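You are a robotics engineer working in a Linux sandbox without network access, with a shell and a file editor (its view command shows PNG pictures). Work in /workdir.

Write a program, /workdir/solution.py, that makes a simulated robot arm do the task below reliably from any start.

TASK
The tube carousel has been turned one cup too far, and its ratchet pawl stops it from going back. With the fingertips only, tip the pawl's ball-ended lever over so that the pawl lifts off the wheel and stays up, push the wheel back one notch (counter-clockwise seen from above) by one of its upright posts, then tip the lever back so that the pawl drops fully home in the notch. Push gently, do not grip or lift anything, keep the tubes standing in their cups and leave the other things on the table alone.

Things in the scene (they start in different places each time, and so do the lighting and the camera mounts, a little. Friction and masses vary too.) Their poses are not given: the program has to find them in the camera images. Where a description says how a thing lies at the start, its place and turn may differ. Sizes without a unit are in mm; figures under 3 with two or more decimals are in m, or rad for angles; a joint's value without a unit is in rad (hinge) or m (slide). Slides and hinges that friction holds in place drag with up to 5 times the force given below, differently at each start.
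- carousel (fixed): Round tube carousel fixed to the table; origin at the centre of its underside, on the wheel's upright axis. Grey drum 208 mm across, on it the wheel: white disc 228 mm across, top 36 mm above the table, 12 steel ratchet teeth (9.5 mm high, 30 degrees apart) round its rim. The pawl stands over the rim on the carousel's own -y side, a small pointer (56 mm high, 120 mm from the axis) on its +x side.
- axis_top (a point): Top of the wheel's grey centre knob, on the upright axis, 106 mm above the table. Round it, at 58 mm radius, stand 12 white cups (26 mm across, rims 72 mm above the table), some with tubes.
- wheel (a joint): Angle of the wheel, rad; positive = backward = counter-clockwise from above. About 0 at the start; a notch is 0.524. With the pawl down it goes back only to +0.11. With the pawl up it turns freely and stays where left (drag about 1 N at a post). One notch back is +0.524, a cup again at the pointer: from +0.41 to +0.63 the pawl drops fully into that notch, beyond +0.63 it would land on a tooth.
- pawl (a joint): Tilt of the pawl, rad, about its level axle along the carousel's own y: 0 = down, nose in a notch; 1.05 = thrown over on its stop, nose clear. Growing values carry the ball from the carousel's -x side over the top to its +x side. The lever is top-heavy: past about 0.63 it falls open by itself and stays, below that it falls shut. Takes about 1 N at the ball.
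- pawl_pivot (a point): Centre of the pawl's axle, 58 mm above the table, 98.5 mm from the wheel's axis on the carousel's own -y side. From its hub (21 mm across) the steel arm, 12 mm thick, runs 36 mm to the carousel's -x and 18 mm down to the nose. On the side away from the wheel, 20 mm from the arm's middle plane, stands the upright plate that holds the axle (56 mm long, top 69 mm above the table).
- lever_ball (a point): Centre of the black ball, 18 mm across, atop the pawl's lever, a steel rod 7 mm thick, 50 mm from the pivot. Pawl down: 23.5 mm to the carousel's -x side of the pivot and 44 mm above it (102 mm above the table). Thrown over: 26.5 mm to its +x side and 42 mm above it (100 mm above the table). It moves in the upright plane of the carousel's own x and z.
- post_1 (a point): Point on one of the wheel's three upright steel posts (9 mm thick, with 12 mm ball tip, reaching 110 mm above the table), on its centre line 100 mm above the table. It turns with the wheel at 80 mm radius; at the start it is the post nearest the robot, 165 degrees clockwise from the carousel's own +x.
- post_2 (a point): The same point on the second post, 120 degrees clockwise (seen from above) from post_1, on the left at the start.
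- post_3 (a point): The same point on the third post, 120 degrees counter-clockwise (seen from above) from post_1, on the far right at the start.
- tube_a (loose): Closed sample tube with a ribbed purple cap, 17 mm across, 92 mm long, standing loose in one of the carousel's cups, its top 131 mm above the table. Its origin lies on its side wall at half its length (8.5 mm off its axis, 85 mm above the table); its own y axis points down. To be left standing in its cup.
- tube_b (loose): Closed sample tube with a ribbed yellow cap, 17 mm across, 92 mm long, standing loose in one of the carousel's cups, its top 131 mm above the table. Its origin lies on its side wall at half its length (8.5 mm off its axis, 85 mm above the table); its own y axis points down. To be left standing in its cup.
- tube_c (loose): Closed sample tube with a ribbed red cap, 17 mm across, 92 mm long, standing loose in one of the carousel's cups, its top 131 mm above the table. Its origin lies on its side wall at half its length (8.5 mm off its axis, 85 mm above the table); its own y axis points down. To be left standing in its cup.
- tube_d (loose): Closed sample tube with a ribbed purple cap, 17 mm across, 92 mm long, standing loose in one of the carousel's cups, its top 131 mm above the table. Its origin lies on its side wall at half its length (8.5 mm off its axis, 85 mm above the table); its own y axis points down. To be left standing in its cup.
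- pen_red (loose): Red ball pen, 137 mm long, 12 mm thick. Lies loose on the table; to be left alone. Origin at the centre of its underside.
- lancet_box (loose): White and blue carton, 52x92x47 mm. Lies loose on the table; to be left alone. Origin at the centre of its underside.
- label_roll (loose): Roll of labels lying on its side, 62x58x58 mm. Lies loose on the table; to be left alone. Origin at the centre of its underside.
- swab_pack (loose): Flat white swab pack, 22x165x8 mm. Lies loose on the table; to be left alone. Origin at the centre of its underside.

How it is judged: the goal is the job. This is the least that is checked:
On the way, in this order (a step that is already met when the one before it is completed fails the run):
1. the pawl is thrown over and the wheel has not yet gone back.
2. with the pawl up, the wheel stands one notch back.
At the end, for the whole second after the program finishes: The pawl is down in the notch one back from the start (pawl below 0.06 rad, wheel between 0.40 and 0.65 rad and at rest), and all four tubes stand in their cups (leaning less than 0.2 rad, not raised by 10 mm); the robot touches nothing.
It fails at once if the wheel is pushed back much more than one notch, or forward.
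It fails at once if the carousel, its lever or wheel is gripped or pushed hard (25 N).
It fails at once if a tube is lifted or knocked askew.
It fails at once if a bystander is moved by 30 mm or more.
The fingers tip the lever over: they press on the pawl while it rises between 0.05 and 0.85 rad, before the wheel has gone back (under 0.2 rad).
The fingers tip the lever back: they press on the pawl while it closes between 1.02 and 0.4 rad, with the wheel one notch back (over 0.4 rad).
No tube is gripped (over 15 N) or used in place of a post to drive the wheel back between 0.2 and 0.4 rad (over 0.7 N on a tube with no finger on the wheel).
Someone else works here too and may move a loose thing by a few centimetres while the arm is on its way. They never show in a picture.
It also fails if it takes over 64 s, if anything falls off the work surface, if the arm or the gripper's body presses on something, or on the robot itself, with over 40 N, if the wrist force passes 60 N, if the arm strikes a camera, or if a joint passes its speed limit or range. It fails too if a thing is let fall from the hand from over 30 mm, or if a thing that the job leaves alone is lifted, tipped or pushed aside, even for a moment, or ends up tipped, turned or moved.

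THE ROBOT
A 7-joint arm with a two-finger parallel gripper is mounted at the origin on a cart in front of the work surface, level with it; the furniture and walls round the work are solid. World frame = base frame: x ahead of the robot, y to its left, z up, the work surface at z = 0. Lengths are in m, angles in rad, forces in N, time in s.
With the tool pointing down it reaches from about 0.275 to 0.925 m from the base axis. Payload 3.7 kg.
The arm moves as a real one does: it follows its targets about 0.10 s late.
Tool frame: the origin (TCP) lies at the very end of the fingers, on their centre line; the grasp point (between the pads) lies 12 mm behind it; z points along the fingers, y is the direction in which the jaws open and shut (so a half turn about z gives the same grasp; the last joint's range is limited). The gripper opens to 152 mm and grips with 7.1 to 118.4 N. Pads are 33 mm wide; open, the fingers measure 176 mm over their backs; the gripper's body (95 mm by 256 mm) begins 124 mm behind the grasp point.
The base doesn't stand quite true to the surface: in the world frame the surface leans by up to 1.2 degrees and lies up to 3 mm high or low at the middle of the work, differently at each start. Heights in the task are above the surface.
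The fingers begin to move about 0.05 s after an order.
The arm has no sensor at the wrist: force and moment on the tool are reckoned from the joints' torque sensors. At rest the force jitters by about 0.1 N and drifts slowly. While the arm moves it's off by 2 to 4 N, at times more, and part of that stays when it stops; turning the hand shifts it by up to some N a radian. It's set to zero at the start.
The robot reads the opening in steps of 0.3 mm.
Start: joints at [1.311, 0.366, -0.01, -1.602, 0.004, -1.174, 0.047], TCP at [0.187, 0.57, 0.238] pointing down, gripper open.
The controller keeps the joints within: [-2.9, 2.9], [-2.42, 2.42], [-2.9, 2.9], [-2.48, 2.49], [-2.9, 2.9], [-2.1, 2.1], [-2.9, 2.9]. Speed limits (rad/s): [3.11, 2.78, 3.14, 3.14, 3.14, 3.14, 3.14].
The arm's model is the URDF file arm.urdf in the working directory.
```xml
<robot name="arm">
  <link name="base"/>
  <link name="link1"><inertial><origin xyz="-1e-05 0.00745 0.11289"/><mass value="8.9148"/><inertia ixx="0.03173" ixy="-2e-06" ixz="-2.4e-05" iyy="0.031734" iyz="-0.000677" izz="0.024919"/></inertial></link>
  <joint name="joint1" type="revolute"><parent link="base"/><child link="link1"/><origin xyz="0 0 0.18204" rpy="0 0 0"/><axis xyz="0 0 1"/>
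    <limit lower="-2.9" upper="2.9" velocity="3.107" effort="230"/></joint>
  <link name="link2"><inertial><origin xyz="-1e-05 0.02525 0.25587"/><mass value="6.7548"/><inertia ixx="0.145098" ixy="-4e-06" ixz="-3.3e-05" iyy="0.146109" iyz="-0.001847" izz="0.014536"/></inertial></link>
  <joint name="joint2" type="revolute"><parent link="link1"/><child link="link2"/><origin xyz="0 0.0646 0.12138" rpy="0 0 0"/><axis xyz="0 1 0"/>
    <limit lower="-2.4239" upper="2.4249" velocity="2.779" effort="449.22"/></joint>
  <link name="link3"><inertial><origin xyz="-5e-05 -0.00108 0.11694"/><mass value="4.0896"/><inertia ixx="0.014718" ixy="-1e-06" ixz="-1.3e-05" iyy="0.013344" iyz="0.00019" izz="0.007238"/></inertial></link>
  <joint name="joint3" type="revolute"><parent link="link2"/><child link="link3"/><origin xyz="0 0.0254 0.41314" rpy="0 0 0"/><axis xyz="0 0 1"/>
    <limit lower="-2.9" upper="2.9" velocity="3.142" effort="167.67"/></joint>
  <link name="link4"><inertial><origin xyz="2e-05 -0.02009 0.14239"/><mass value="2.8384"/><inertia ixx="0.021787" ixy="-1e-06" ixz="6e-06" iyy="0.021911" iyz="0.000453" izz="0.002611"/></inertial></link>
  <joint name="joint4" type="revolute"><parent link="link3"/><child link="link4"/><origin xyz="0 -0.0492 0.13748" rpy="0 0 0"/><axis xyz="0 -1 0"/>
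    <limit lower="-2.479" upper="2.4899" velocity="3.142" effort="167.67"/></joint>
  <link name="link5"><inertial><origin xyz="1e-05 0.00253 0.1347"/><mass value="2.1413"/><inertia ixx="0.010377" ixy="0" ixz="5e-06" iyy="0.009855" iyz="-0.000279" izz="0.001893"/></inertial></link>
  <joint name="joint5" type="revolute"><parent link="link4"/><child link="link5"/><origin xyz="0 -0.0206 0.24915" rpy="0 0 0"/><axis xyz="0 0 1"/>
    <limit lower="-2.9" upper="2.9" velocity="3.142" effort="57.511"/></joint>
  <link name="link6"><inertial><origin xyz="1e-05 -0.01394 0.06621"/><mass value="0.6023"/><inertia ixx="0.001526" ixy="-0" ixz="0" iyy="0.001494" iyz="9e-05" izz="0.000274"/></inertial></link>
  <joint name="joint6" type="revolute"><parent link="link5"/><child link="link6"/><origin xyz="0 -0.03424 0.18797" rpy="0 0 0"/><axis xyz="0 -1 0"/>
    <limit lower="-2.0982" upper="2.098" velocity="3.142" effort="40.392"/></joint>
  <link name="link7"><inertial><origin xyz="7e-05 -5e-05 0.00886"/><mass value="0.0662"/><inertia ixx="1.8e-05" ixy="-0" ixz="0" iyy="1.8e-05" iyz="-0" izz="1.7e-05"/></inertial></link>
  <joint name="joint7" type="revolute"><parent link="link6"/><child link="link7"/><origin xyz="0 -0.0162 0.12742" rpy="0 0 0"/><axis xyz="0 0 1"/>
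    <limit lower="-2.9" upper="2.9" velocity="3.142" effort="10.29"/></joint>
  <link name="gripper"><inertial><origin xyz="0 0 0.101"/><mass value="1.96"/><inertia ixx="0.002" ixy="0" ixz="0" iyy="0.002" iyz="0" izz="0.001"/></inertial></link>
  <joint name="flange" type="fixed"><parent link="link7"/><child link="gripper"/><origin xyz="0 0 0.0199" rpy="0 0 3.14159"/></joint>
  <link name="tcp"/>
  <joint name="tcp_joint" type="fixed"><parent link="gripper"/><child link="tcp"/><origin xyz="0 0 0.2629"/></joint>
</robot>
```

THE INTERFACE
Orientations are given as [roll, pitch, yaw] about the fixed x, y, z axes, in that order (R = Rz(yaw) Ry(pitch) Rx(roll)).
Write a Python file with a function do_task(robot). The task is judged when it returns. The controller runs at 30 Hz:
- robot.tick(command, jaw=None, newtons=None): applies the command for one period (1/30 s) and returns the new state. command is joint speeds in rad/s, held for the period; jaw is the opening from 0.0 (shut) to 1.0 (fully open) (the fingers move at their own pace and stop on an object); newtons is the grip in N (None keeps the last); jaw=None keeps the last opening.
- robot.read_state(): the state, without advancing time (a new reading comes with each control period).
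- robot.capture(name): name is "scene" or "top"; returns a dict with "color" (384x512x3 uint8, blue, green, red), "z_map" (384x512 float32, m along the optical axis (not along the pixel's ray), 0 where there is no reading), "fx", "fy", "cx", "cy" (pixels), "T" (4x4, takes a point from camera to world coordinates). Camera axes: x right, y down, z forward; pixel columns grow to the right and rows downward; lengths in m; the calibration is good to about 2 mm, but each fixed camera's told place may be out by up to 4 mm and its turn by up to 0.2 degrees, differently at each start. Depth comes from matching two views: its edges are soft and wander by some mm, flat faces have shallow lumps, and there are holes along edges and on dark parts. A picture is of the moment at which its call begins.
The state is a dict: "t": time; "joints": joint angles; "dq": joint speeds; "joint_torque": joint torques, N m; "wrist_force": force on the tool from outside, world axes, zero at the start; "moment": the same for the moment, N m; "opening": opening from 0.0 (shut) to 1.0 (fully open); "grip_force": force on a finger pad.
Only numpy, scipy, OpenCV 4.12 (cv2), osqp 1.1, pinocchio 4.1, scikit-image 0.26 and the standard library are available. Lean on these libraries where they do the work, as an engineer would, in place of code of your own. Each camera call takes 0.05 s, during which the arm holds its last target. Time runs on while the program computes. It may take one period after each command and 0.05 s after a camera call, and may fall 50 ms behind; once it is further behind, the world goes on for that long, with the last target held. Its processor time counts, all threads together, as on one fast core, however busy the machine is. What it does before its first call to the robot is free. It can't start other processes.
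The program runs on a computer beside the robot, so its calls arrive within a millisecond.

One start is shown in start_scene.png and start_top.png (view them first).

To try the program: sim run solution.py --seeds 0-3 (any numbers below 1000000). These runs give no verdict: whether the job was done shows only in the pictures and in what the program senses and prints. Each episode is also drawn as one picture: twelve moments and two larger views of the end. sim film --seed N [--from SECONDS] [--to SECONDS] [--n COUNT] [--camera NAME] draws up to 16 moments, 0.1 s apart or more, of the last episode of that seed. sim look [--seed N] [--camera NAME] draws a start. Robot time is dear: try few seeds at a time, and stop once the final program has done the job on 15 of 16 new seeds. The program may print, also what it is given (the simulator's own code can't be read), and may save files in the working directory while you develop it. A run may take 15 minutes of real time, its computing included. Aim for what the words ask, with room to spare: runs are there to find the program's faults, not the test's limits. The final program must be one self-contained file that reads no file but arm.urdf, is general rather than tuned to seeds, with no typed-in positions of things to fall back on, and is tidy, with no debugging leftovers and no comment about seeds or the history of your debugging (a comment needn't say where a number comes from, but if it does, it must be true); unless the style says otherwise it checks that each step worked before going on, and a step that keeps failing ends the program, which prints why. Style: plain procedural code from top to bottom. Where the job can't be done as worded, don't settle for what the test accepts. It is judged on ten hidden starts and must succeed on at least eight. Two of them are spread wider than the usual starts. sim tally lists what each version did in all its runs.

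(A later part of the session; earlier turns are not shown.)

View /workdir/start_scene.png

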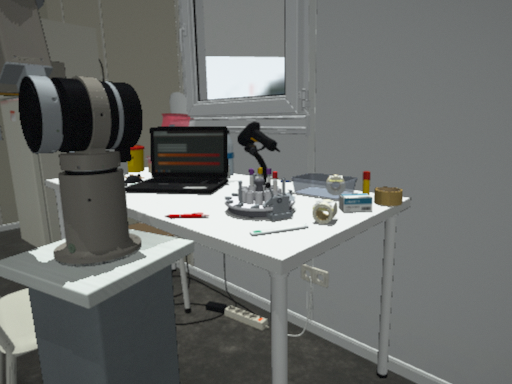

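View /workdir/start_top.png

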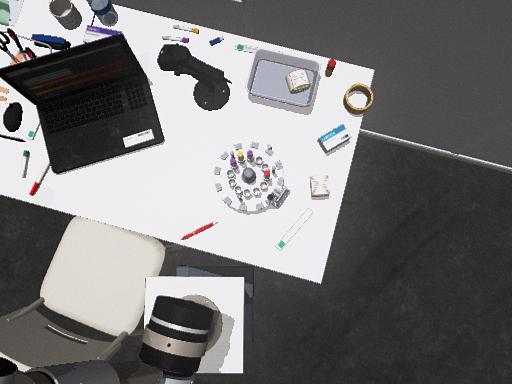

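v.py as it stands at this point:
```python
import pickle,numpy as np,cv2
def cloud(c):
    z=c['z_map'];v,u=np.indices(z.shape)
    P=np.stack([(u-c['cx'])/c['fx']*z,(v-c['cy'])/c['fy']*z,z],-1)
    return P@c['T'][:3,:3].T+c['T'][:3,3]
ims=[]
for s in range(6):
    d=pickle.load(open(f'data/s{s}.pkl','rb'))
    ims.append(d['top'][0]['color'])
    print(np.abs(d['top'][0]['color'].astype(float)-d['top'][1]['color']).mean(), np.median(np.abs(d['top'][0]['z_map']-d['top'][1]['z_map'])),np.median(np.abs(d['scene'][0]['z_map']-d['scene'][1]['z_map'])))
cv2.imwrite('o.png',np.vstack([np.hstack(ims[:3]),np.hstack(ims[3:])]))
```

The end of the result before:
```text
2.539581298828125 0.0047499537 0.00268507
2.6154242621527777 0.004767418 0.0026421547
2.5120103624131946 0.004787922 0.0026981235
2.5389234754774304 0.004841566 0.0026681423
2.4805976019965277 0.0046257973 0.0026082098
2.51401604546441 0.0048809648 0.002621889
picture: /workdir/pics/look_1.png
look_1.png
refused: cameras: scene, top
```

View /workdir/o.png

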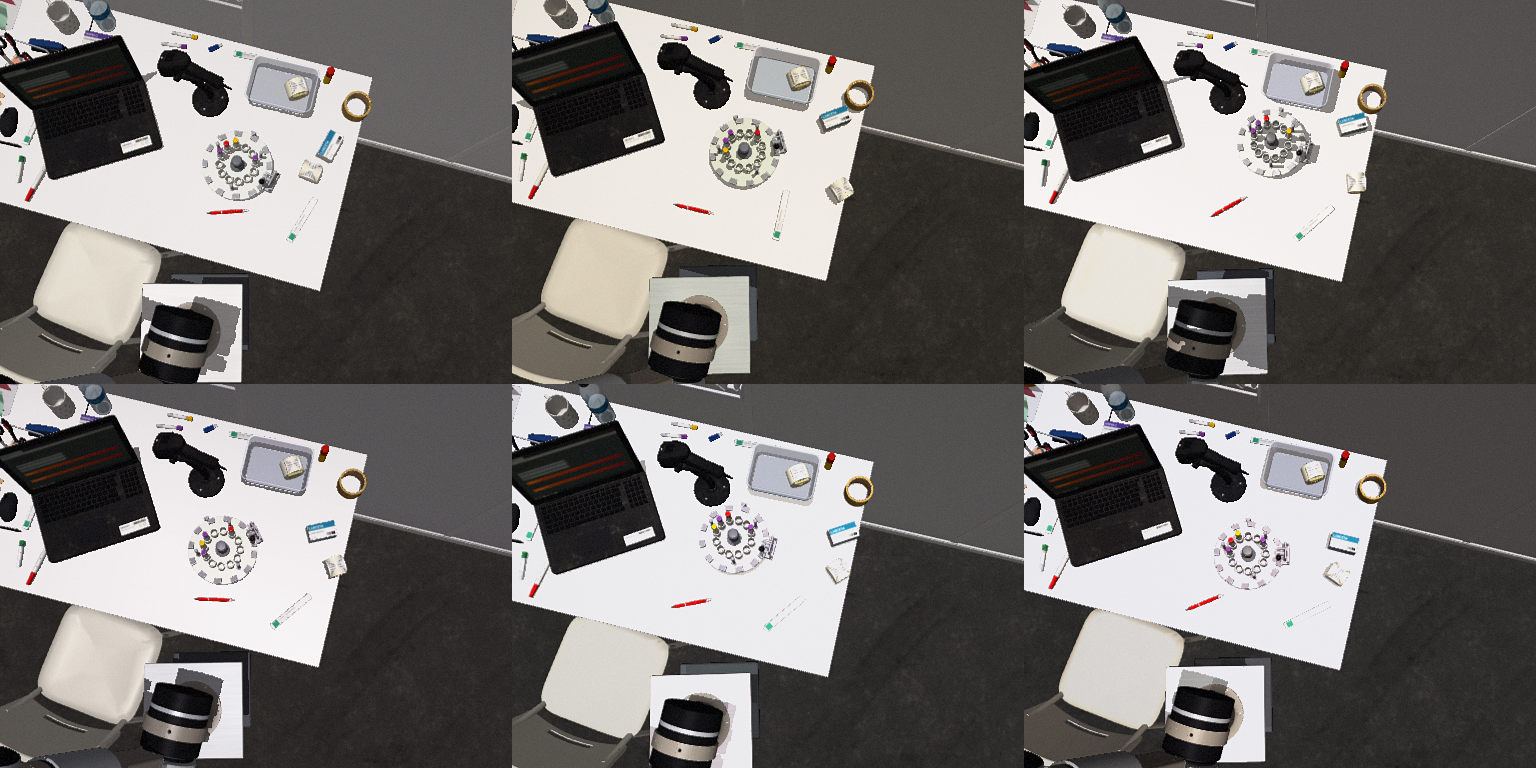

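```bash
cd /workdir; cat > v2.py <<'E'
import pickle,numpy as np,cv2
from v import cloud
cs=[(238,163),(232,149),(248,141),(223,163),(222,153),(223,169)]
rows=[];rows2=[]
for s in range(6):
    d=pickle.load(open(f'data/s{s}.pkl','rb'))
    u,v=cs[s]
    col=np.mean([c['color'] for c in d['top']],0).astype(np.uint8)
    Z=np.array([c['z_map'] for c in d['top']]);z=Z.sum(0)/np.maximum((Z>0).sum(0),1)
    c=dict(d['top'][0],z_map=z);P=cloud(c)
    h=cv2.applyColorMap(np.clip((P[...,2]+.01)/.15*255,0,255).astype(np.uint8),cv2.COLORMAP_TURBO);h[z==0]=0
    f=lambda a:cv2.resize(a[v-50:v+50,u-50:u+50],None,fx=5,fy=5,interpolation=cv2.INTER_NEAREST)
    rows.append(np.vstack([f(col),f(h)]))
    ctr=P[v,u].copy();print(ctr);ctr[2]=.06
    c=d['scene'][0];p=np.linalg.inv(c['T'])@np.r_[ctr,1];u=int(p[0]/p[2]*c['fx']+c['cx']);v=int(p[1]/p[2]*c['fx']+c['cy'])
    col=np.mean([c['color'] for c in d['scene']],0).astype(np.uint8)
    Z=np.array([c['z_map'] for c in d['scene']]);z=Z.sum(0)/np.maximum((Z>0).sum(0),1)
    h=cv2.applyColorMap(np.clip((z-p[2]+.15)/.3*255,0,255).astype(np.uint8),cv2.COLORMAP_TURBO);h[z==0]=0
    f=lambda a:cv2.resize(a[v-35:v+35,u-50:u+50],None,fx=6,fy=6,interpolation=cv2.INTER_NEAREST)
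    rows2.append(np.vstack([f(col),f(h)]))
cv2.imwrite('o1.png',np.hstack(rows[:3]));cv2.imwrite('o2.png',np.hstack(rows[3:]))
cv2.imwrite('o3.png',np.hstack(rows2[:3]));cv2.imwrite('o4.png',np.hstack(rows2[3:]))
E
python3 v2.py
```

View /workdir/o1.png

View /workdir/o3.png

View /workdir/pics/look_1.png

```text
2.539581298828125 0.0047499537 0.00268507
2.6154242621527777 0.004767418 0.0026421547
2.5120103624131946 0.004787922 0.0026981235
2.5389234754774304 0.004841566 0.0026681423
2.4805976019965277 0.0046257973 0.0026082098
2.51401604546441 0.0048809648 0.002621889
[ 0.52472284 -0.14655667  0.10588827]
[ 0.54089823 -0.14898132  0.09652673]
[ 0.5842636  -0.19511927  0.09151929]
[ 0.50704931 -0.11167807  0.10095759]
[ 0.56876226 -0.12165293  0.09004148]
[ 0.4999362  -0.11641444  0.1029283 ]
```

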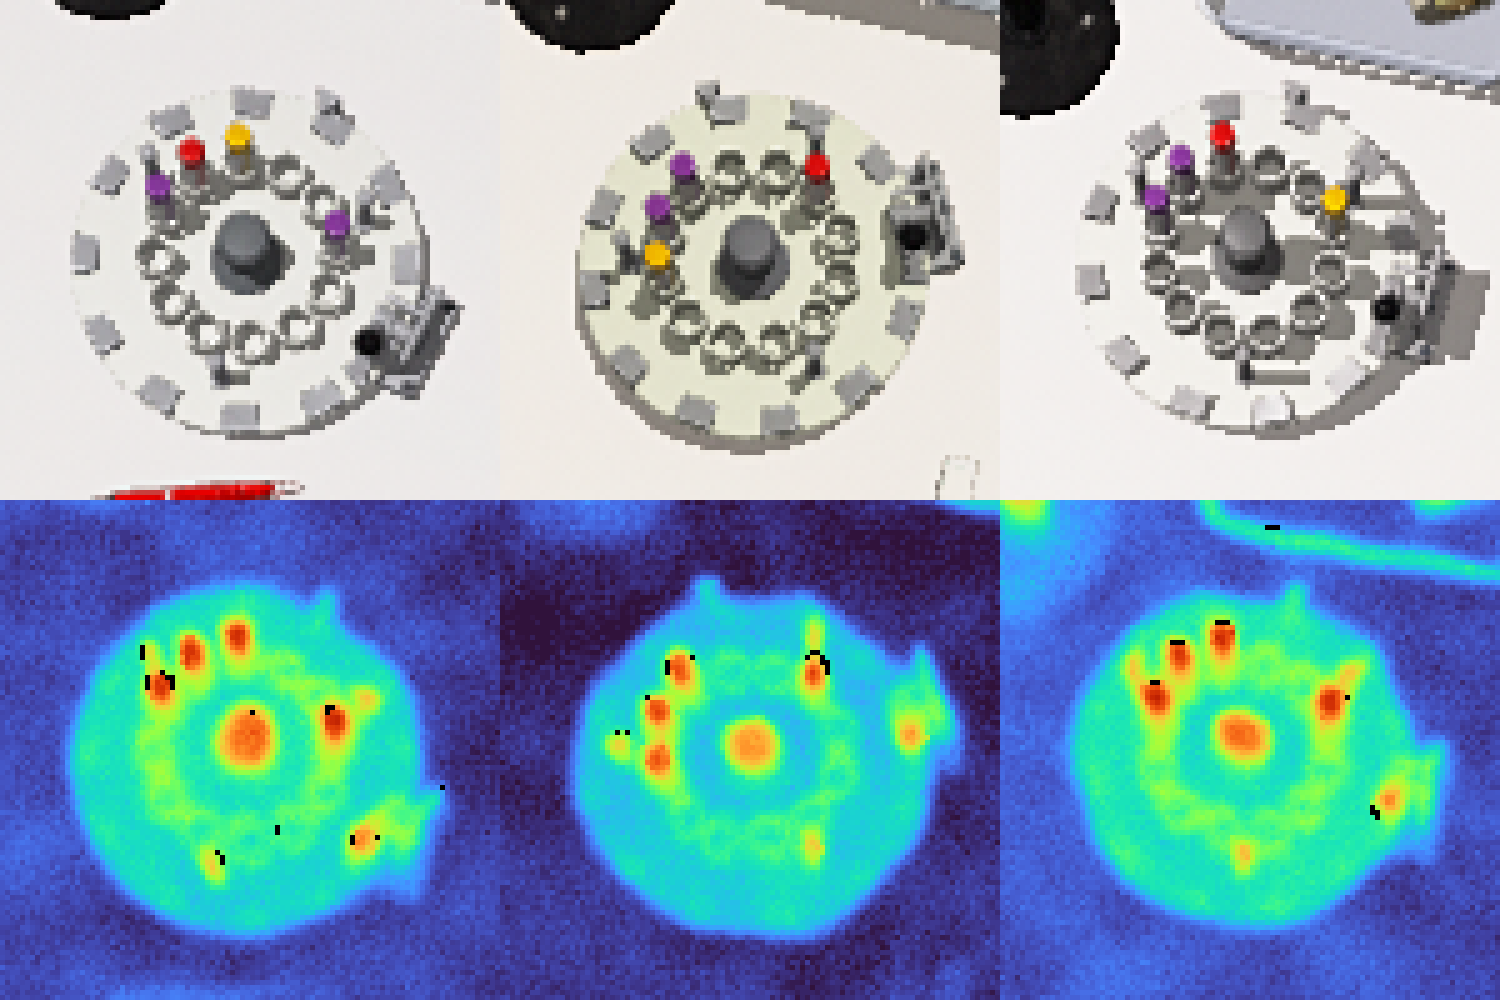

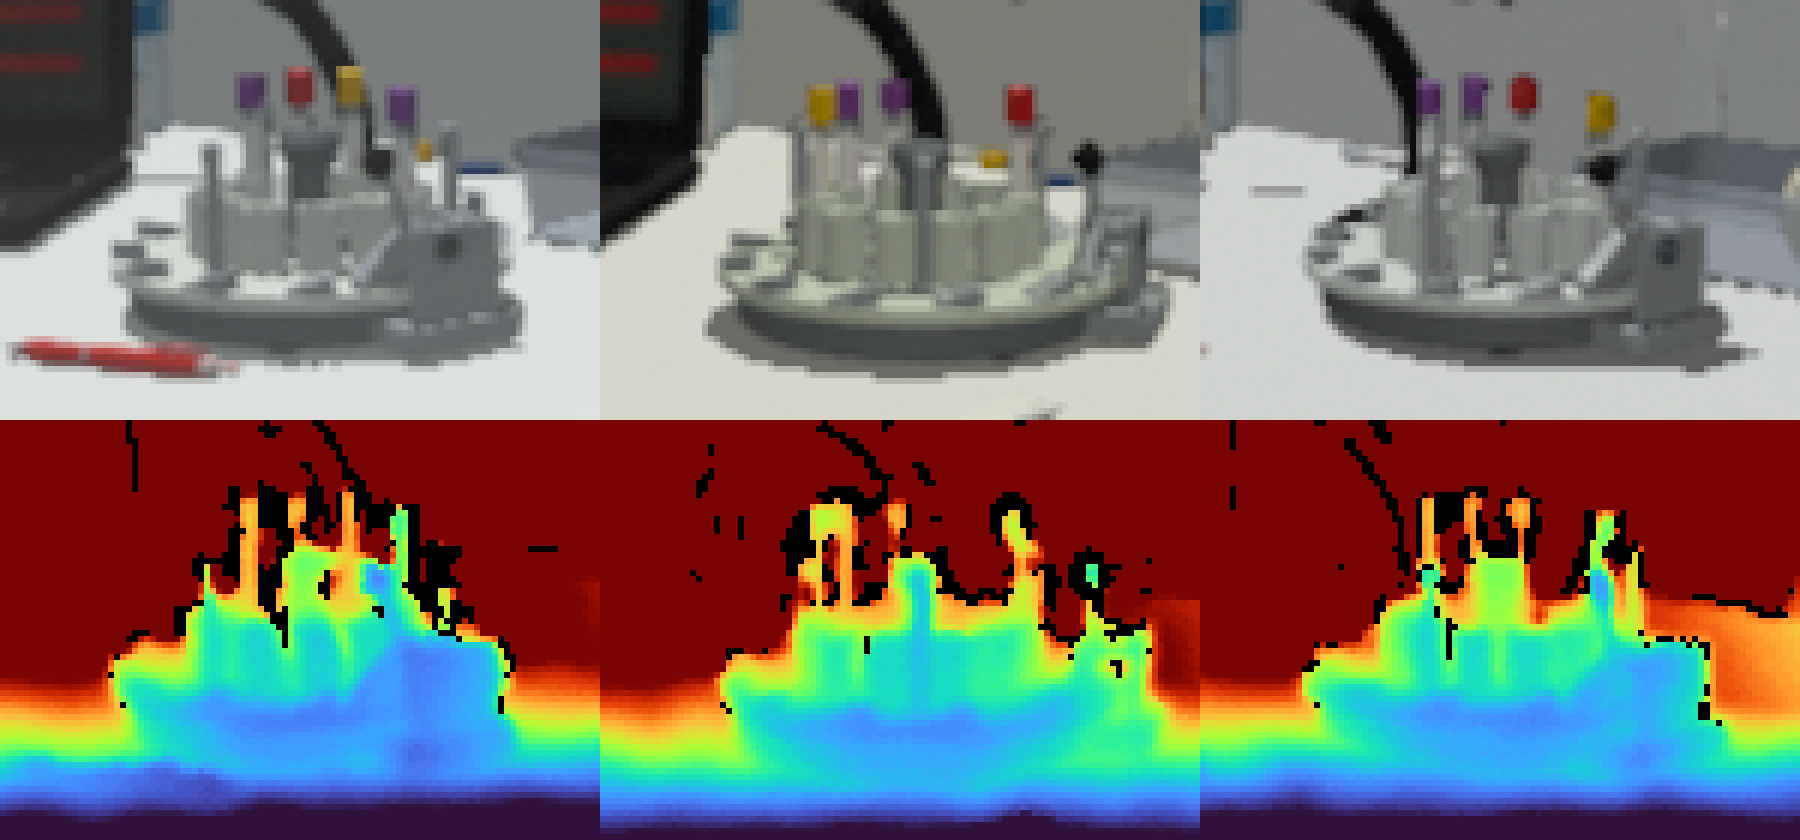

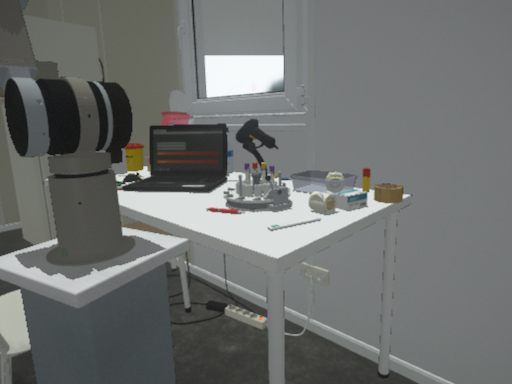

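```bash
cd /workdir; cat > v3.py <<'E'
import pickle,numpy as np,cv2,pinocchio as pin
from v import cloud
d=pickle.load(open('data/s4.pkl','rb'))
Z=np.array([c['z_map'] for c in d['top']]);z=Z.sum(0)/np.maximum((Z>0).sum(0),1)
P=cloud(dict(d['top'][0],z_map=z))[z>0]
H=np.full((240,300),-1.);i=((1.1-P[:,0])/.005).astype(int);j=((.8-P[:,1])/.005).astype(int);k=(i>=0)&(i<240)&(j>=0)&(j<300)
np.maximum.at(H,(i[k],j[k]),P[k,2])
im=cv2.applyColorMap(np.clip(H/.4*255,0,255).astype(np.uint8),cv2.COLORMAP_TURBO);im[H<-.1]=0
im=cv2.resize(im,None,fx=4,fy=4,interpolation=0)
for x in np.arange(0,1.1,.1):cv2.putText(im,'%.1f'%x,(0,int((1.1-x)*800)),0,.5,(255,255,255))
for y in np.arange(-.6,.8,.1):cv2.putText(im,'%.1f'%y,(int((.8-y)*800),15),0,.5,(255,255,255))
cv2.imwrite('o.png',im)
np.set_printoptions(linewidth=250,precision=2,suppress=True)
print(np.maximum(H.reshape(24,10,30,10).max((1,3)),0)[:16,2:26])
m=pin.buildModelFromUrdf('arm.urdf');dd=m.createData();pin.framesForwardKinematics(m,dd,d['s']['joints']);print(dd.oMf[m.getFrameId('tcp')])
E
python3 v3.py
cat > probe.py <<'E'
import numpy as np, pickle, pinocchio as pin
m=pin.buildModelFromUrdf('arm.urdf');D=m.createData();F=m.getFrameId('tcp')
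def fk(q):
    pin.framesForwardKinematics(m,D,q);return D.oMf[F].copy()
def ik(q,p,yaw):
    R=pin.rpy.rpyToMatrix(np.pi,0,yaw);q=q.copy()
    for _ in range(30):
        M=fk(q);e=np.r_[p-M.translation,pin.log3(R@M.rotation.T)]
        if np.abs(e).max()<1e-6:break
        J=pin.computeFrameJacobian(m,D,q,F,pin.LOCAL_WORLD_ALIGNED);J[:,2]=0
        q+=np.linalg.lstsq(J,e,rcond=None)[0]
    return q
def do_task(robot):
    s=robot.read_state();q=s['joints'].copy();log=[];shots=[]
    M=fk(q);cur=np.r_[M.translation,pin.rpy.matrixToRpy(M.rotation)[2]];print(cur)
    def go(t,T,jaw=0.,hold=12):
        nonlocal q,cur
        t=np.array(t);n=int(T*30)
        for i in range(1,n+hold+1):
            u=min(i/n,1);u=u**3*(10-15*u+6*u*u);c=cur+(t-cur)*u
            qn=ik(q,c[:3],c[3]);s=robot.tick((qn-q)*30,jaw=jaw,newtons=20);q=qn;log.append((q,s))
        cur=t;print(t,fk(s['joints']).translation-t[:3],s['wrist_force'],s['opening'],np.round(q,2))
    def shot():
        shots.append(dict(top=[robot.capture('top') for _ in range(2)],scene=[robot.capture('scene') for _ in range(3)],s=robot.read_state()))
    y0=cur[3]
    go([.38,.25,.35,y0-.7],1.6,hold=0)
    go([.42,.12,.30,y0-1.2],.8);shot()
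    go([.47,-.17,.20,y0-1.4],1.4);shot()
    go([.2,-.45,.25,y0-2.2],1.6,hold=0)
    a=np.arctan2(.47,.86)
    def near(x,r): return x+np.pi*np.round((r-x)/np.pi)
    y=near(a,cur[3]);go([-.14,-.52,.22,y],1.8);shot()
    y=near(a+np.pi/2,y0-3.0);go([-.14,-.52,.22,y],1.4);shot()
    pickle.dump((log,shots),open('data/probe.pkl','wb'))
E
sim run probe.py --seeds 0
```

View /workdir/o.png

```text
2.539581298828125 0.0047499537 0.00268507
2.6154242621527777 0.004767418 0.0026421547
2.5120103624131946 0.004787922 0.0026981235
2.5389234754774304 0.004841566 0.0026681423
2.4805976019965277 0.0046257973 0.0026082098
2.51401604546441 0.0048809648 0.002621889
[[0.   0.   0.   0.05 0.08 0.07 0.14 0.15 0.15 0.12 0.14 0.16 0.   0.   0.   0.   0.   0.   0.   0.   0.   0.   0.   0.  ]
 [0.   0.   0.   0.05 0.07 0.08 0.15 0.22 0.19 0.   0.   0.16 0.18 0.23 0.21 0.17 0.   0.   0.   0.   0.   0.   0.   0.  ]
 [0.   0.03 0.03 0.03 0.07 0.08 0.08 0.1  0.06 0.08 0.   0.01 0.01 0.24 0.3  0.31 0.31 0.31 0.31 0.31 0.   0.   0.   0.  ]
 [0.   0.06 0.11 0.09 0.11 0.12 0.13 0.16 0.2  0.21 0.   0.03 0.04 0.03 0.01 0.33 0.35 0.35 0.31 0.32 0.34 0.36 0.38 0.38]
 [0.   0.06 0.13 0.16 0.11 0.2  0.23 0.25 0.25 0.25 0.18 0.1  0.16 0.18 0.05 0.03 0.   0.04 0.05 0.05 0.06 0.05 0.38 0.4 ]
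 [0.   0.   0.   0.23 0.25 0.25 0.25 0.25 0.24 0.18 0.15 0.15 0.25 0.27 0.23 0.11 0.03 0.05 0.01 0.04 0.07 0.07 0.09 0.08]
 [0.   0.02 0.12 0.24 0.24 0.24 0.18 0.13 0.08 0.03 0.02 0.   0.26 0.28 0.27 0.22 0.15 0.05 0.02 0.05 0.08 0.08 0.02 0.03]
 [0.   0.01 0.14 0.17 0.11 0.08 0.02 0.02 0.02 0.02 0.03 0.02 0.01 0.01 0.19 0.21 0.02 0.04 0.04 0.05 0.05 0.05 0.   0.04]
 [0.   0.03 0.01 0.02 0.02 0.03 0.03 0.02 0.02 0.02 0.02 0.02 0.01 0.01 0.05 0.09 0.08 0.05 0.03 0.01 0.01 0.01 0.01 0.01]
 [0.   0.02 0.01 0.02 0.03 0.03 0.03 0.03 0.03 0.03 0.02 0.03 0.   0.01 0.09 0.12 0.12 0.11 0.04 0.   0.01 0.01 0.03 0.05]
 [0.   0.   0.01 0.02 0.03 0.02 0.03 0.03 0.02 0.03 0.03 0.03 0.01 0.01 0.05 0.12 0.11 0.12 0.07 0.02 0.01 0.01 0.05 0.05]
 [0.   0.   0.02 0.01 0.02 0.03 0.03 0.03 0.02 0.02 0.01 0.01 0.01 0.01 0.05 0.06 0.08 0.1  0.11 0.01 0.01 0.01 0.03 0.02]
 [0.   0.   0.01 0.02 0.02 0.02 0.01 0.01 0.01 0.01 0.01 0.01 0.01 0.01 0.04 0.05 0.07 0.05 0.01 0.01 0.01 0.01 0.07 0.07]
 [0.   0.01 0.01 0.02 0.01 0.01 0.01 0.01 0.01 0.01 0.01 0.01 0.01 0.01 0.01 0.01 0.01 0.01 0.01 0.01 0.01 0.01 0.07 0.06]
 [0.   0.   0.   0.   0.01 0.01 0.01 0.01 0.01 0.01 0.01 0.01 0.02 0.02 0.02 0.01 0.01 0.01 0.01 0.01 0.02 0.01 0.01 0.01]
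 [0.   0.   0.   0.   0.   0.   0.   0.01 0.01 0.01 0.01 0.01 0.01 0.01 0.01 0.01 0.01 0.01 0.02 0.02 0.01 0.01 0.01 0.01]]
  R =
    0.312353     0.949966 -0.000538809
    0.949965    -0.312353  -0.00143029
 -0.00152703 -6.50943e-05    -0.999999
  p = 0.187226 0.569508  0.23776

seed 0: ran (12.57 s, 0.07 s of it while the program computed)
  peaks (forces smoothed over 0.04 s; joint_speed as a share of its limit): {'wrist_N': 2.93, 'joint_speed': 0.71}
  printed:
    [0.18724086 0.56951109 0.23775688 1.2531053 ]
    [0.38      0.25      0.35      0.5531053] [-0.00197337 -0.00021811 -0.00150683] [ 3.81301182 -1.21214363 -1.00604788] 0.0022560335781741866 [ 0.66  0.05 -0.01 -1.74  0.   -1.36  0.09]
    [0.42      0.12      0.3       0.0531053] [ 0.00077983 -0.00037195  0.0016157 ] [ 4.17561258 -4.62010608 -1.24227783] 0.0022560335781741866 [ 0.36  0.04 -0.01 -1.86  0.   -1.24  0.29]
    [ 0.47      -0.17       0.2       -0.1468947] [-3.32965511e-05 -5.91767634e-04  3.82147540e-04] [ 3.43067147 -5.74446996 -0.77600695] 0.0022560335781741866 [-0.28  0.23 -0.01 -1.89  0.   -1.02 -0.14]
    [ 0.2       -0.45       0.25      -0.9468947] [ 0.00030146 -0.00050061  0.00142063] [ 2.40565664 -8.61712245 -1.21456637] 0.0022560335781741866 [-1.08  0.18 -0.01 -1.83  0.   -1.13 -0.15]
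    [-0.14       -0.52        0.22        0.50016105] [ 0.00022441 -0.00013232  0.00078706] [ 3.11800984 -1.32065378 -0.8487416 ] 0.0022560335781741866 [-1.77  0.28 -0.01 -1.77  0.   -1.09 -2.28]
    [-0.14       -0.52        0.22       -1.07063527] [-0.00071926 -0.00034912  0.00084397] [ 1.91119555 -9.91553337  0.17037086] 0.0022560335781741866 [-1.77  0.28 -0.01 -1.77  0.   -1.09 -0.71]
seed 0 drawn, picture: /workdir/pics/film_7_0.png
1 run
```

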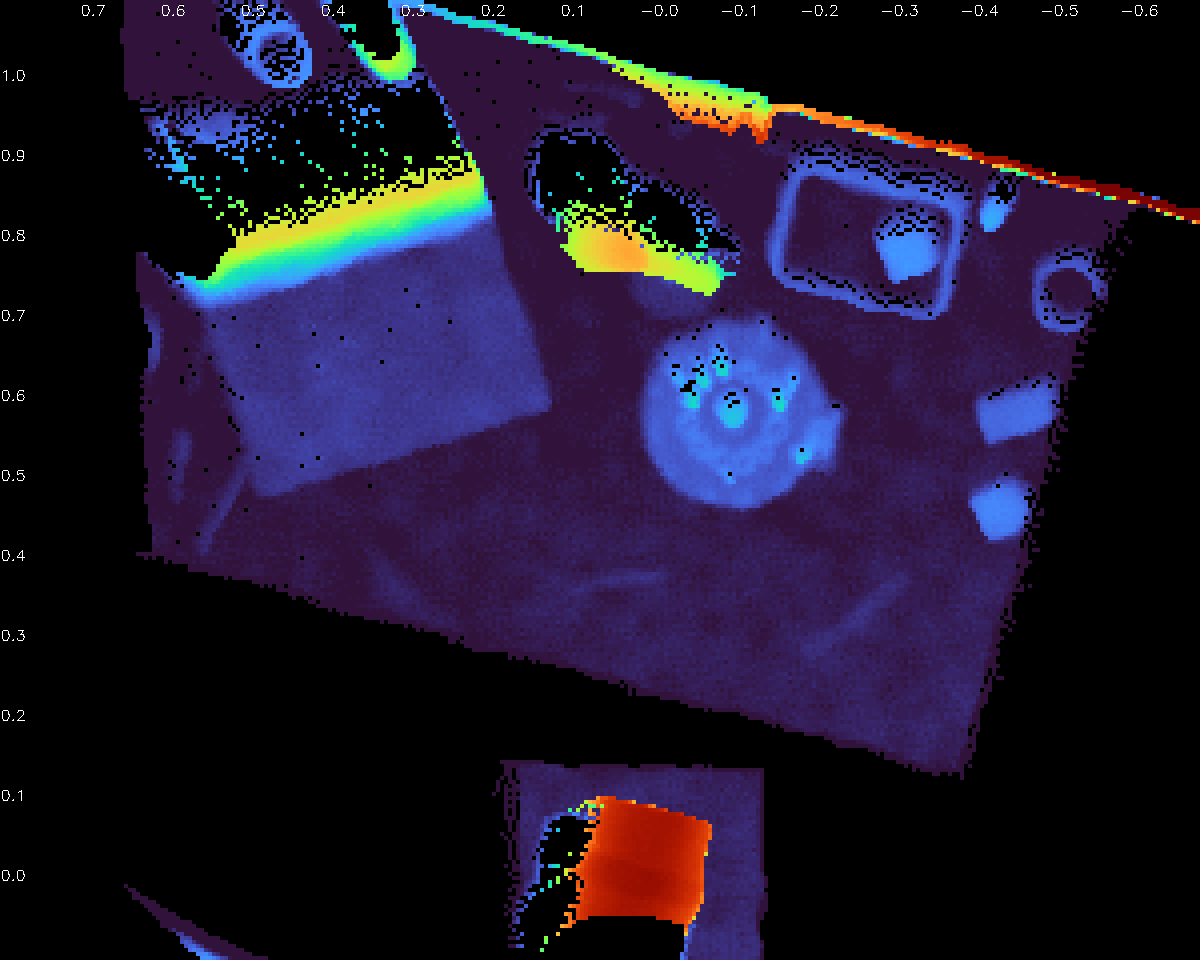

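```bash
cd /workdir; cat > v4.py <<'E'
import pickle,numpy as np,cv2
from probe import fk
log,sh=pickle.load(open('data/probe.pkl','rb'))
cv2.imwrite('o.png',np.vstack([np.hstack([s[k][0]['color'] for s in sh]) for k in('top','scene')]))
ims=[]
for s in sh[2:]:
    c=s['scene'][0];M=fk(s['s']['joints'])
    def pr(p):
        p=np.linalg.inv(c['T'])@np.r_[p,1];return np.array([p[0]/p[2]*c['fx']+c['cx'],p[1]/p[2]*c['fy']+c['cy']])
    u,v=pr(M.translation).astype(int)
    col=np.mean([x['color'] for x in s['scene']],0);col=(255*(col/255)**.6).astype(np.uint8)
    im=cv2.resize(col,None,fx=5,fy=5,interpolation=cv2.INTER_CUBIC)
    for z in (0,-.02,-.04,-.06,-.1,-.136):
      for a,b in((.0165,0),(-.0165,0),(0,.012),(0,-.012)):
        cv2.circle(im,tuple(((pr(M.act(np.array([a,b,z])))+.5)*5).astype(int)),2,(0,0,255) if a else (0,255,0),-1)
    ims.append(im[max(0,v-160)*5:(v+20)*5,(u-90)*5:(u+90)*5])
cv2.imwrite('o1.png',np.hstack(ims))
E
python3 v4.py
```

View /workdir/o.png

View /workdir/o1.png

View /workdir/pics/film_7_0.png

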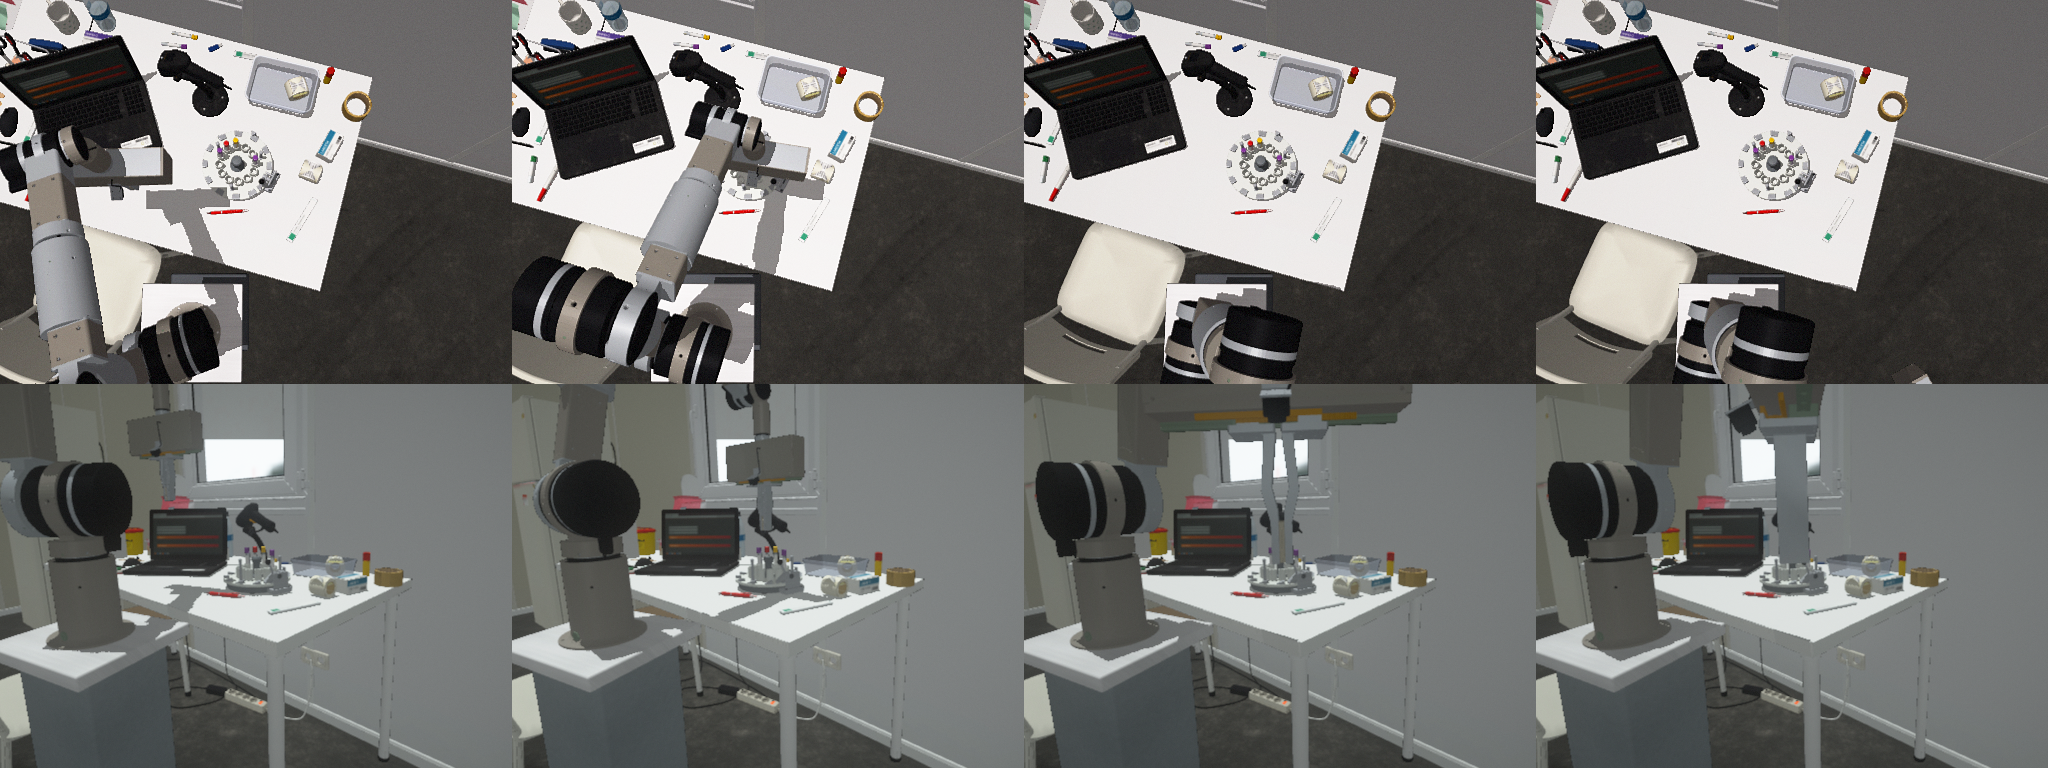

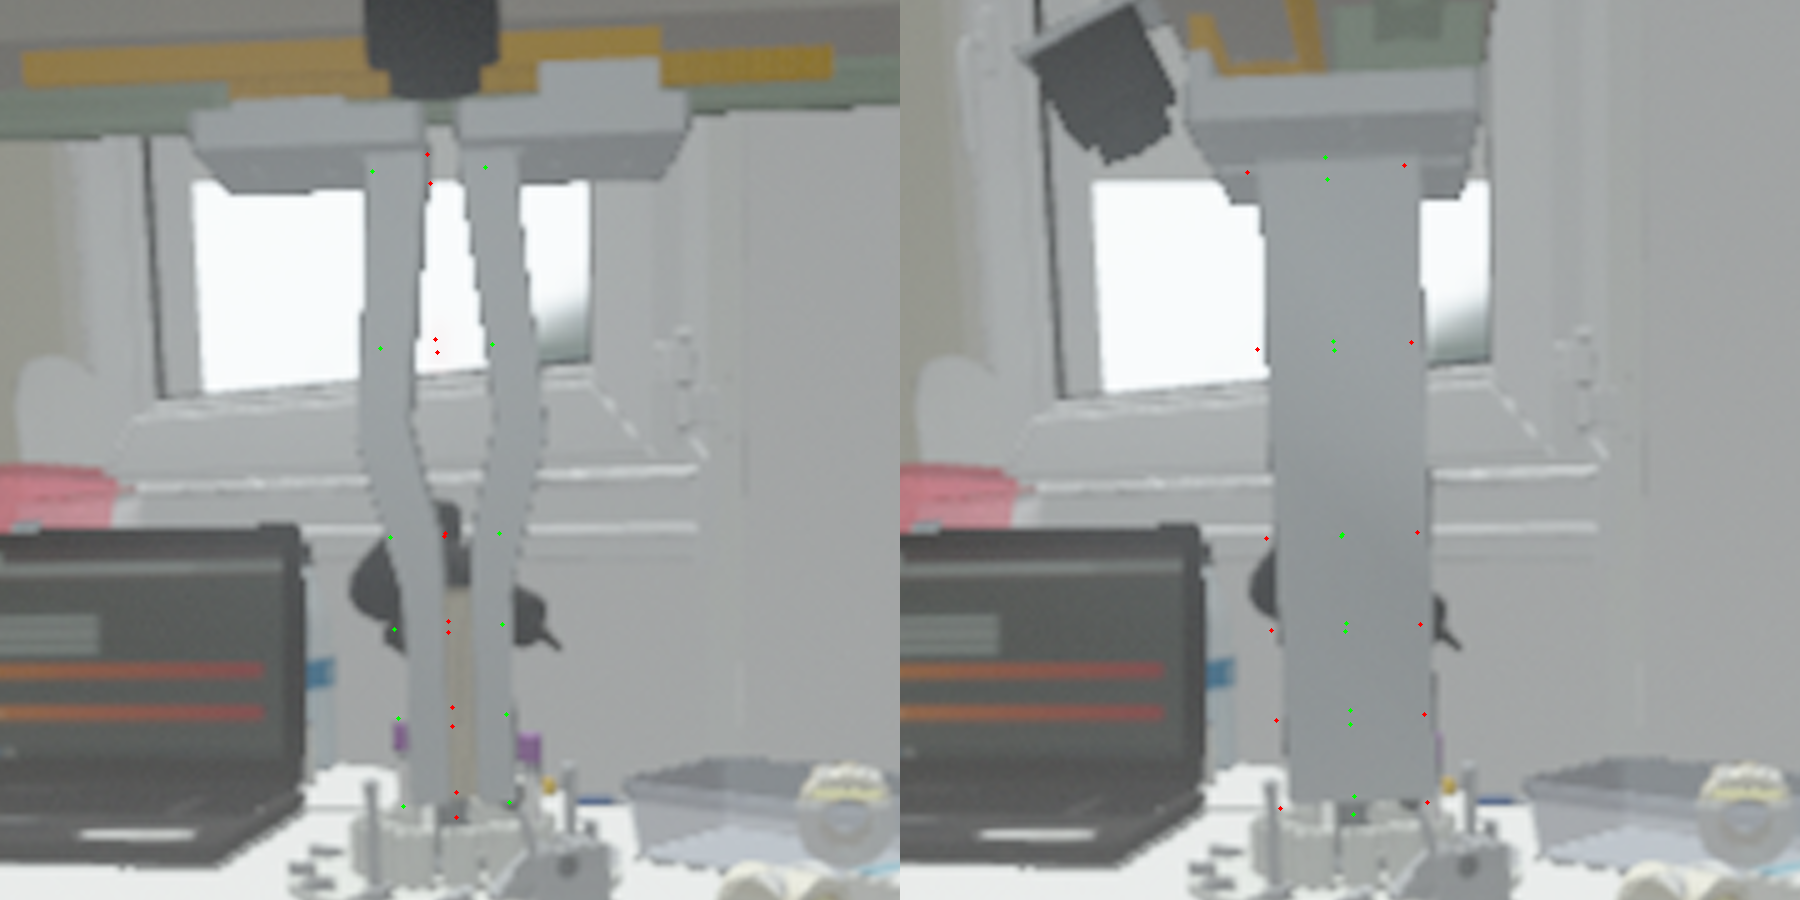

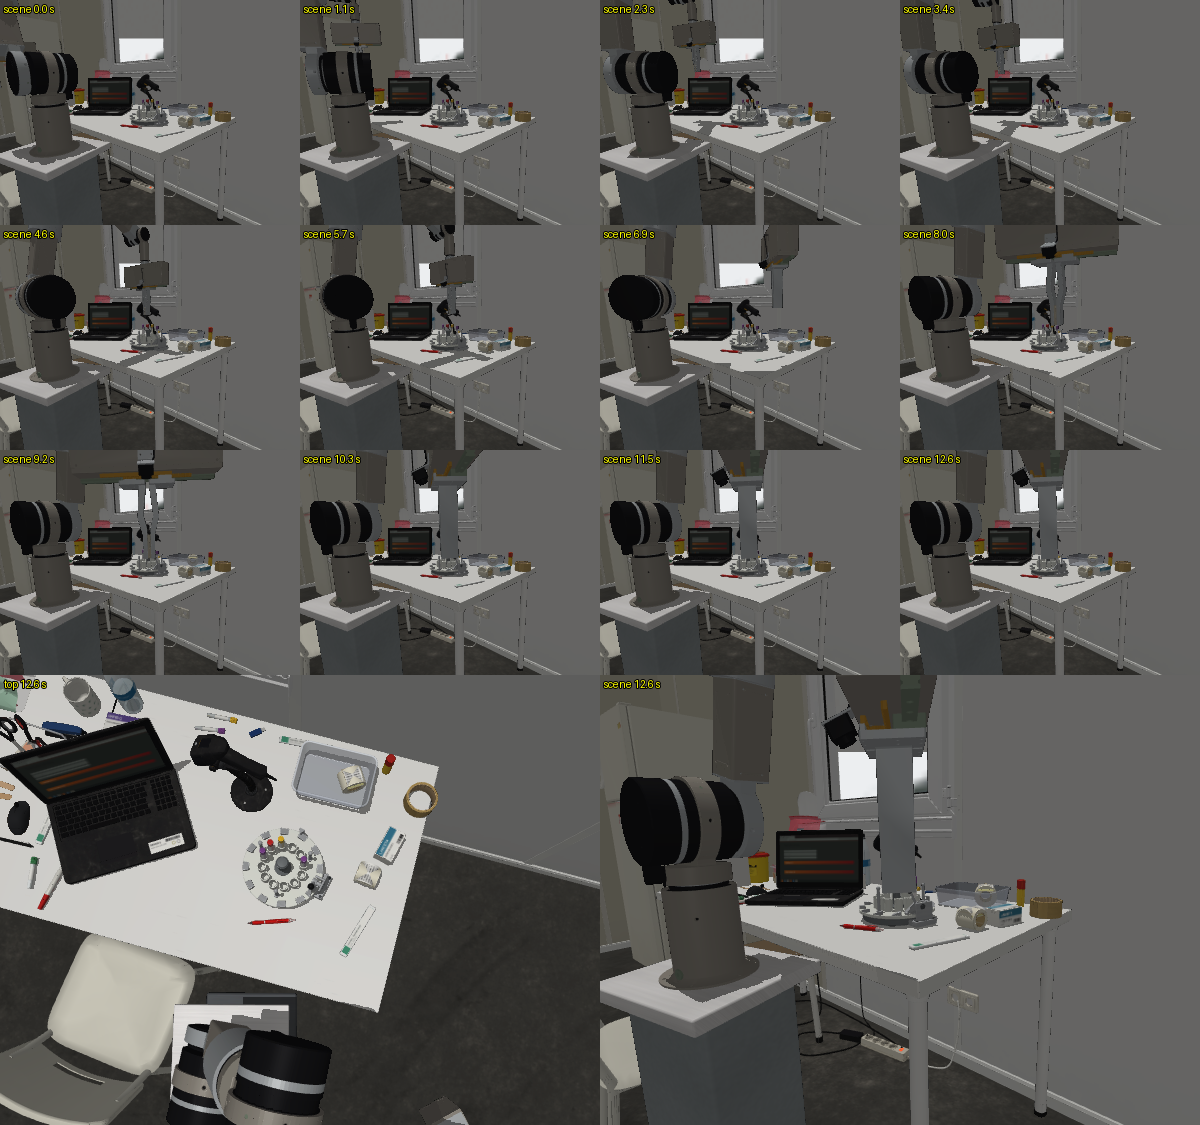

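```bash
cd /workdir; cat > per.py <<'E'
import numpy as np, cv2
from scipy import ndimage, optimize
NOTCH=np.pi/6
def merge(shots):
    view=dict(shots[0])
    depth=np.array([s["z_map"] for s in shots])
    view["z_map"]=depth.sum(0)/np.maximum((depth>0).sum(0),1)
    view["color"]=np.mean([s["color"] for s in shots],axis=0,dtype=np.float32)
    z=view["z_map"];v,u=np.indices(z.shape)
    P=np.stack([(u-view['cx'])/view['fx']*z,(v-view['cy'])/view['fy']*z,z],-1)
    view['points']=P@view['T'][:3,:3].T+view['T'][:3,3]
    view['valid']=z>0
    return view
def project(view,p):
    c=(p-view['T'][:3,3])@view['T'][:3,:3]
    return c[...,0]/c[...,2]*view['fx']+view['cx'],c[...,1]/c[...,2]*view['fy']+view['cy']
def sample(view,img,p):
    u,v=project(view,p)
    return ndimage.map_coordinates(img,[v,u],order=1,mode='nearest')
def coarse(view):
    cell=.004
    P=view['points'][view['valid']]
    P=P[(np.abs(P[:,2]-.1)<.2)&(np.abs(P[:,:2])<1.0).all(1)]
    ij=((P[:,:2]+1)/cell).astype(int);n=int(2/cell)
    H=np.full((n,n),-1,np.float32);np.maximum.at(H,(ij[:,0],ij[:,1]),P[:,2].astype(np.float32))
    H=np.where(H>-1,H,cv2.dilate(H,np.ones((3,3))));H=np.clip(H,-.02,.09)
    g=np.arange(-34,35)*cell;r=np.hypot(*np.meshgrid(g,g))
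    t=np.select([r<.018,r<.043,r<.072,r<.114],[.09,.042,.062,.038],0).astype(np.float32)
    mask=(r<.136).astype(np.float32)
    S=cv2.matchTemplate(H,t,cv2.TM_SQDIFF,mask=mask)/mask.sum()
    i,j=np.unravel_index(S.argmin(),S.shape)
    S2=S.copy();S2[max(i-15,0):i+15,max(j-15,0):j+15]=1
    return (np.array([i,j])+34.5)*cell-1,np.sqrt(S.min()),np.sqrt(S2.min())
def plane(view,c,R=.3):
    P=view['points'][view['valid']];r=np.hypot(*(P[:,:2]-c).T)
    P=P[(r>.135)&(r<R)&(np.abs(P[:,2])<.03)]
    A=np.c_[P[:,:2]-c,np.ones(len(P))];k=np.abs(P[:,2]-np.median(P[:,2]))<.012
    for _ in range(5):
        w=np.linalg.lstsq(A[k],P[k,2],rcond=None)[0];k=np.abs(A@w-P[:,2])<.007
    return w
E
cat > t1.py <<'E'
from per import *
import pickle,time
np.set_printoptions(precision=4,suppress=True)
rows=[]
for s in range(6):
    d=pickle.load(open(f'data/s{s}.pkl','rb'));t=time.time()
    V=merge(d['top']);c,e,e2=coarse(V);w=plane(V,c);W=merge(d['scene'])
    print(c,e,e2,w,plane(V,c,.5),plane(W,c),plane(W,c,.5),time.time()-t)
    g=np.arange(-.15,.15,.0006);X,Y=np.meshgrid(-g,-g,indexing='ij')
    p=np.stack([X+c[0],Y+c[1],X*0+.041+w[2]],-1)
    im=np.stack([sample(V,V['color'][...,k],p) for k in range(3)],-1).astype(np.uint8).copy()
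    for r in(.096,.114):cv2.circle(im,(250,250),int(r/.0006),(0,200,0),1)
    rows.append(im)
cv2.imwrite('o.png',np.vstack([np.hstack(rows[:3]),np.hstack(rows[3:])]))
E
python3 t1.py
```

View /workdir/o.png

```text
[ 0.538 -0.142] 0.014525669 0.022985443 [-0.0005  0.01    0.0015] [-0.0003  0.011   0.0014] [0.0019 0.012  0.0084] [0.0028 0.0142 0.0076] 0.10874509811401367
[ 0.55  -0.146] 0.014517181 0.028685637 [-0.016   0.002  -0.0049] [-0.0174  0.0018 -0.0049] [-0.0156  0.0034 -0.0011] [-0.012   0.0028 -0.0009] 0.0881185531616211
[ 0.598 -0.19 ] 0.015429636 0.02108441 [0.0049 0.0144 0.004 ] [0.0052 0.0157 0.0039] [0.0089 0.0174 0.0021] [0.0092 0.0177 0.0021] 0.08877944946289062
[ 0.518 -0.102] 0.0150257815 0.023330456 [0.0195 0.0029 0.002 ] [0.0188 0.0032 0.0021] [0.0215 0.0027 0.0014] [0.0249 0.0044 0.0018] 0.07893085479736328
[ 0.582 -0.118] 0.014885336 0.025818884 [-0.0136 -0.0029  0.0017] [-0.0135 -0.003   0.0016] [-0.0111 -0.002   0.003 ] [-0.0102 -0.0033  0.0033] 0.08524894714355469
[ 0.514 -0.114] 0.0141510945 0.022755401 [-0.004   0.0165 -0.0018] [-0.0027  0.0163 -0.0013] [0.0032 0.0143 0.0017] [0.0045 0.016  0.0015] 0.08343386650085449
```

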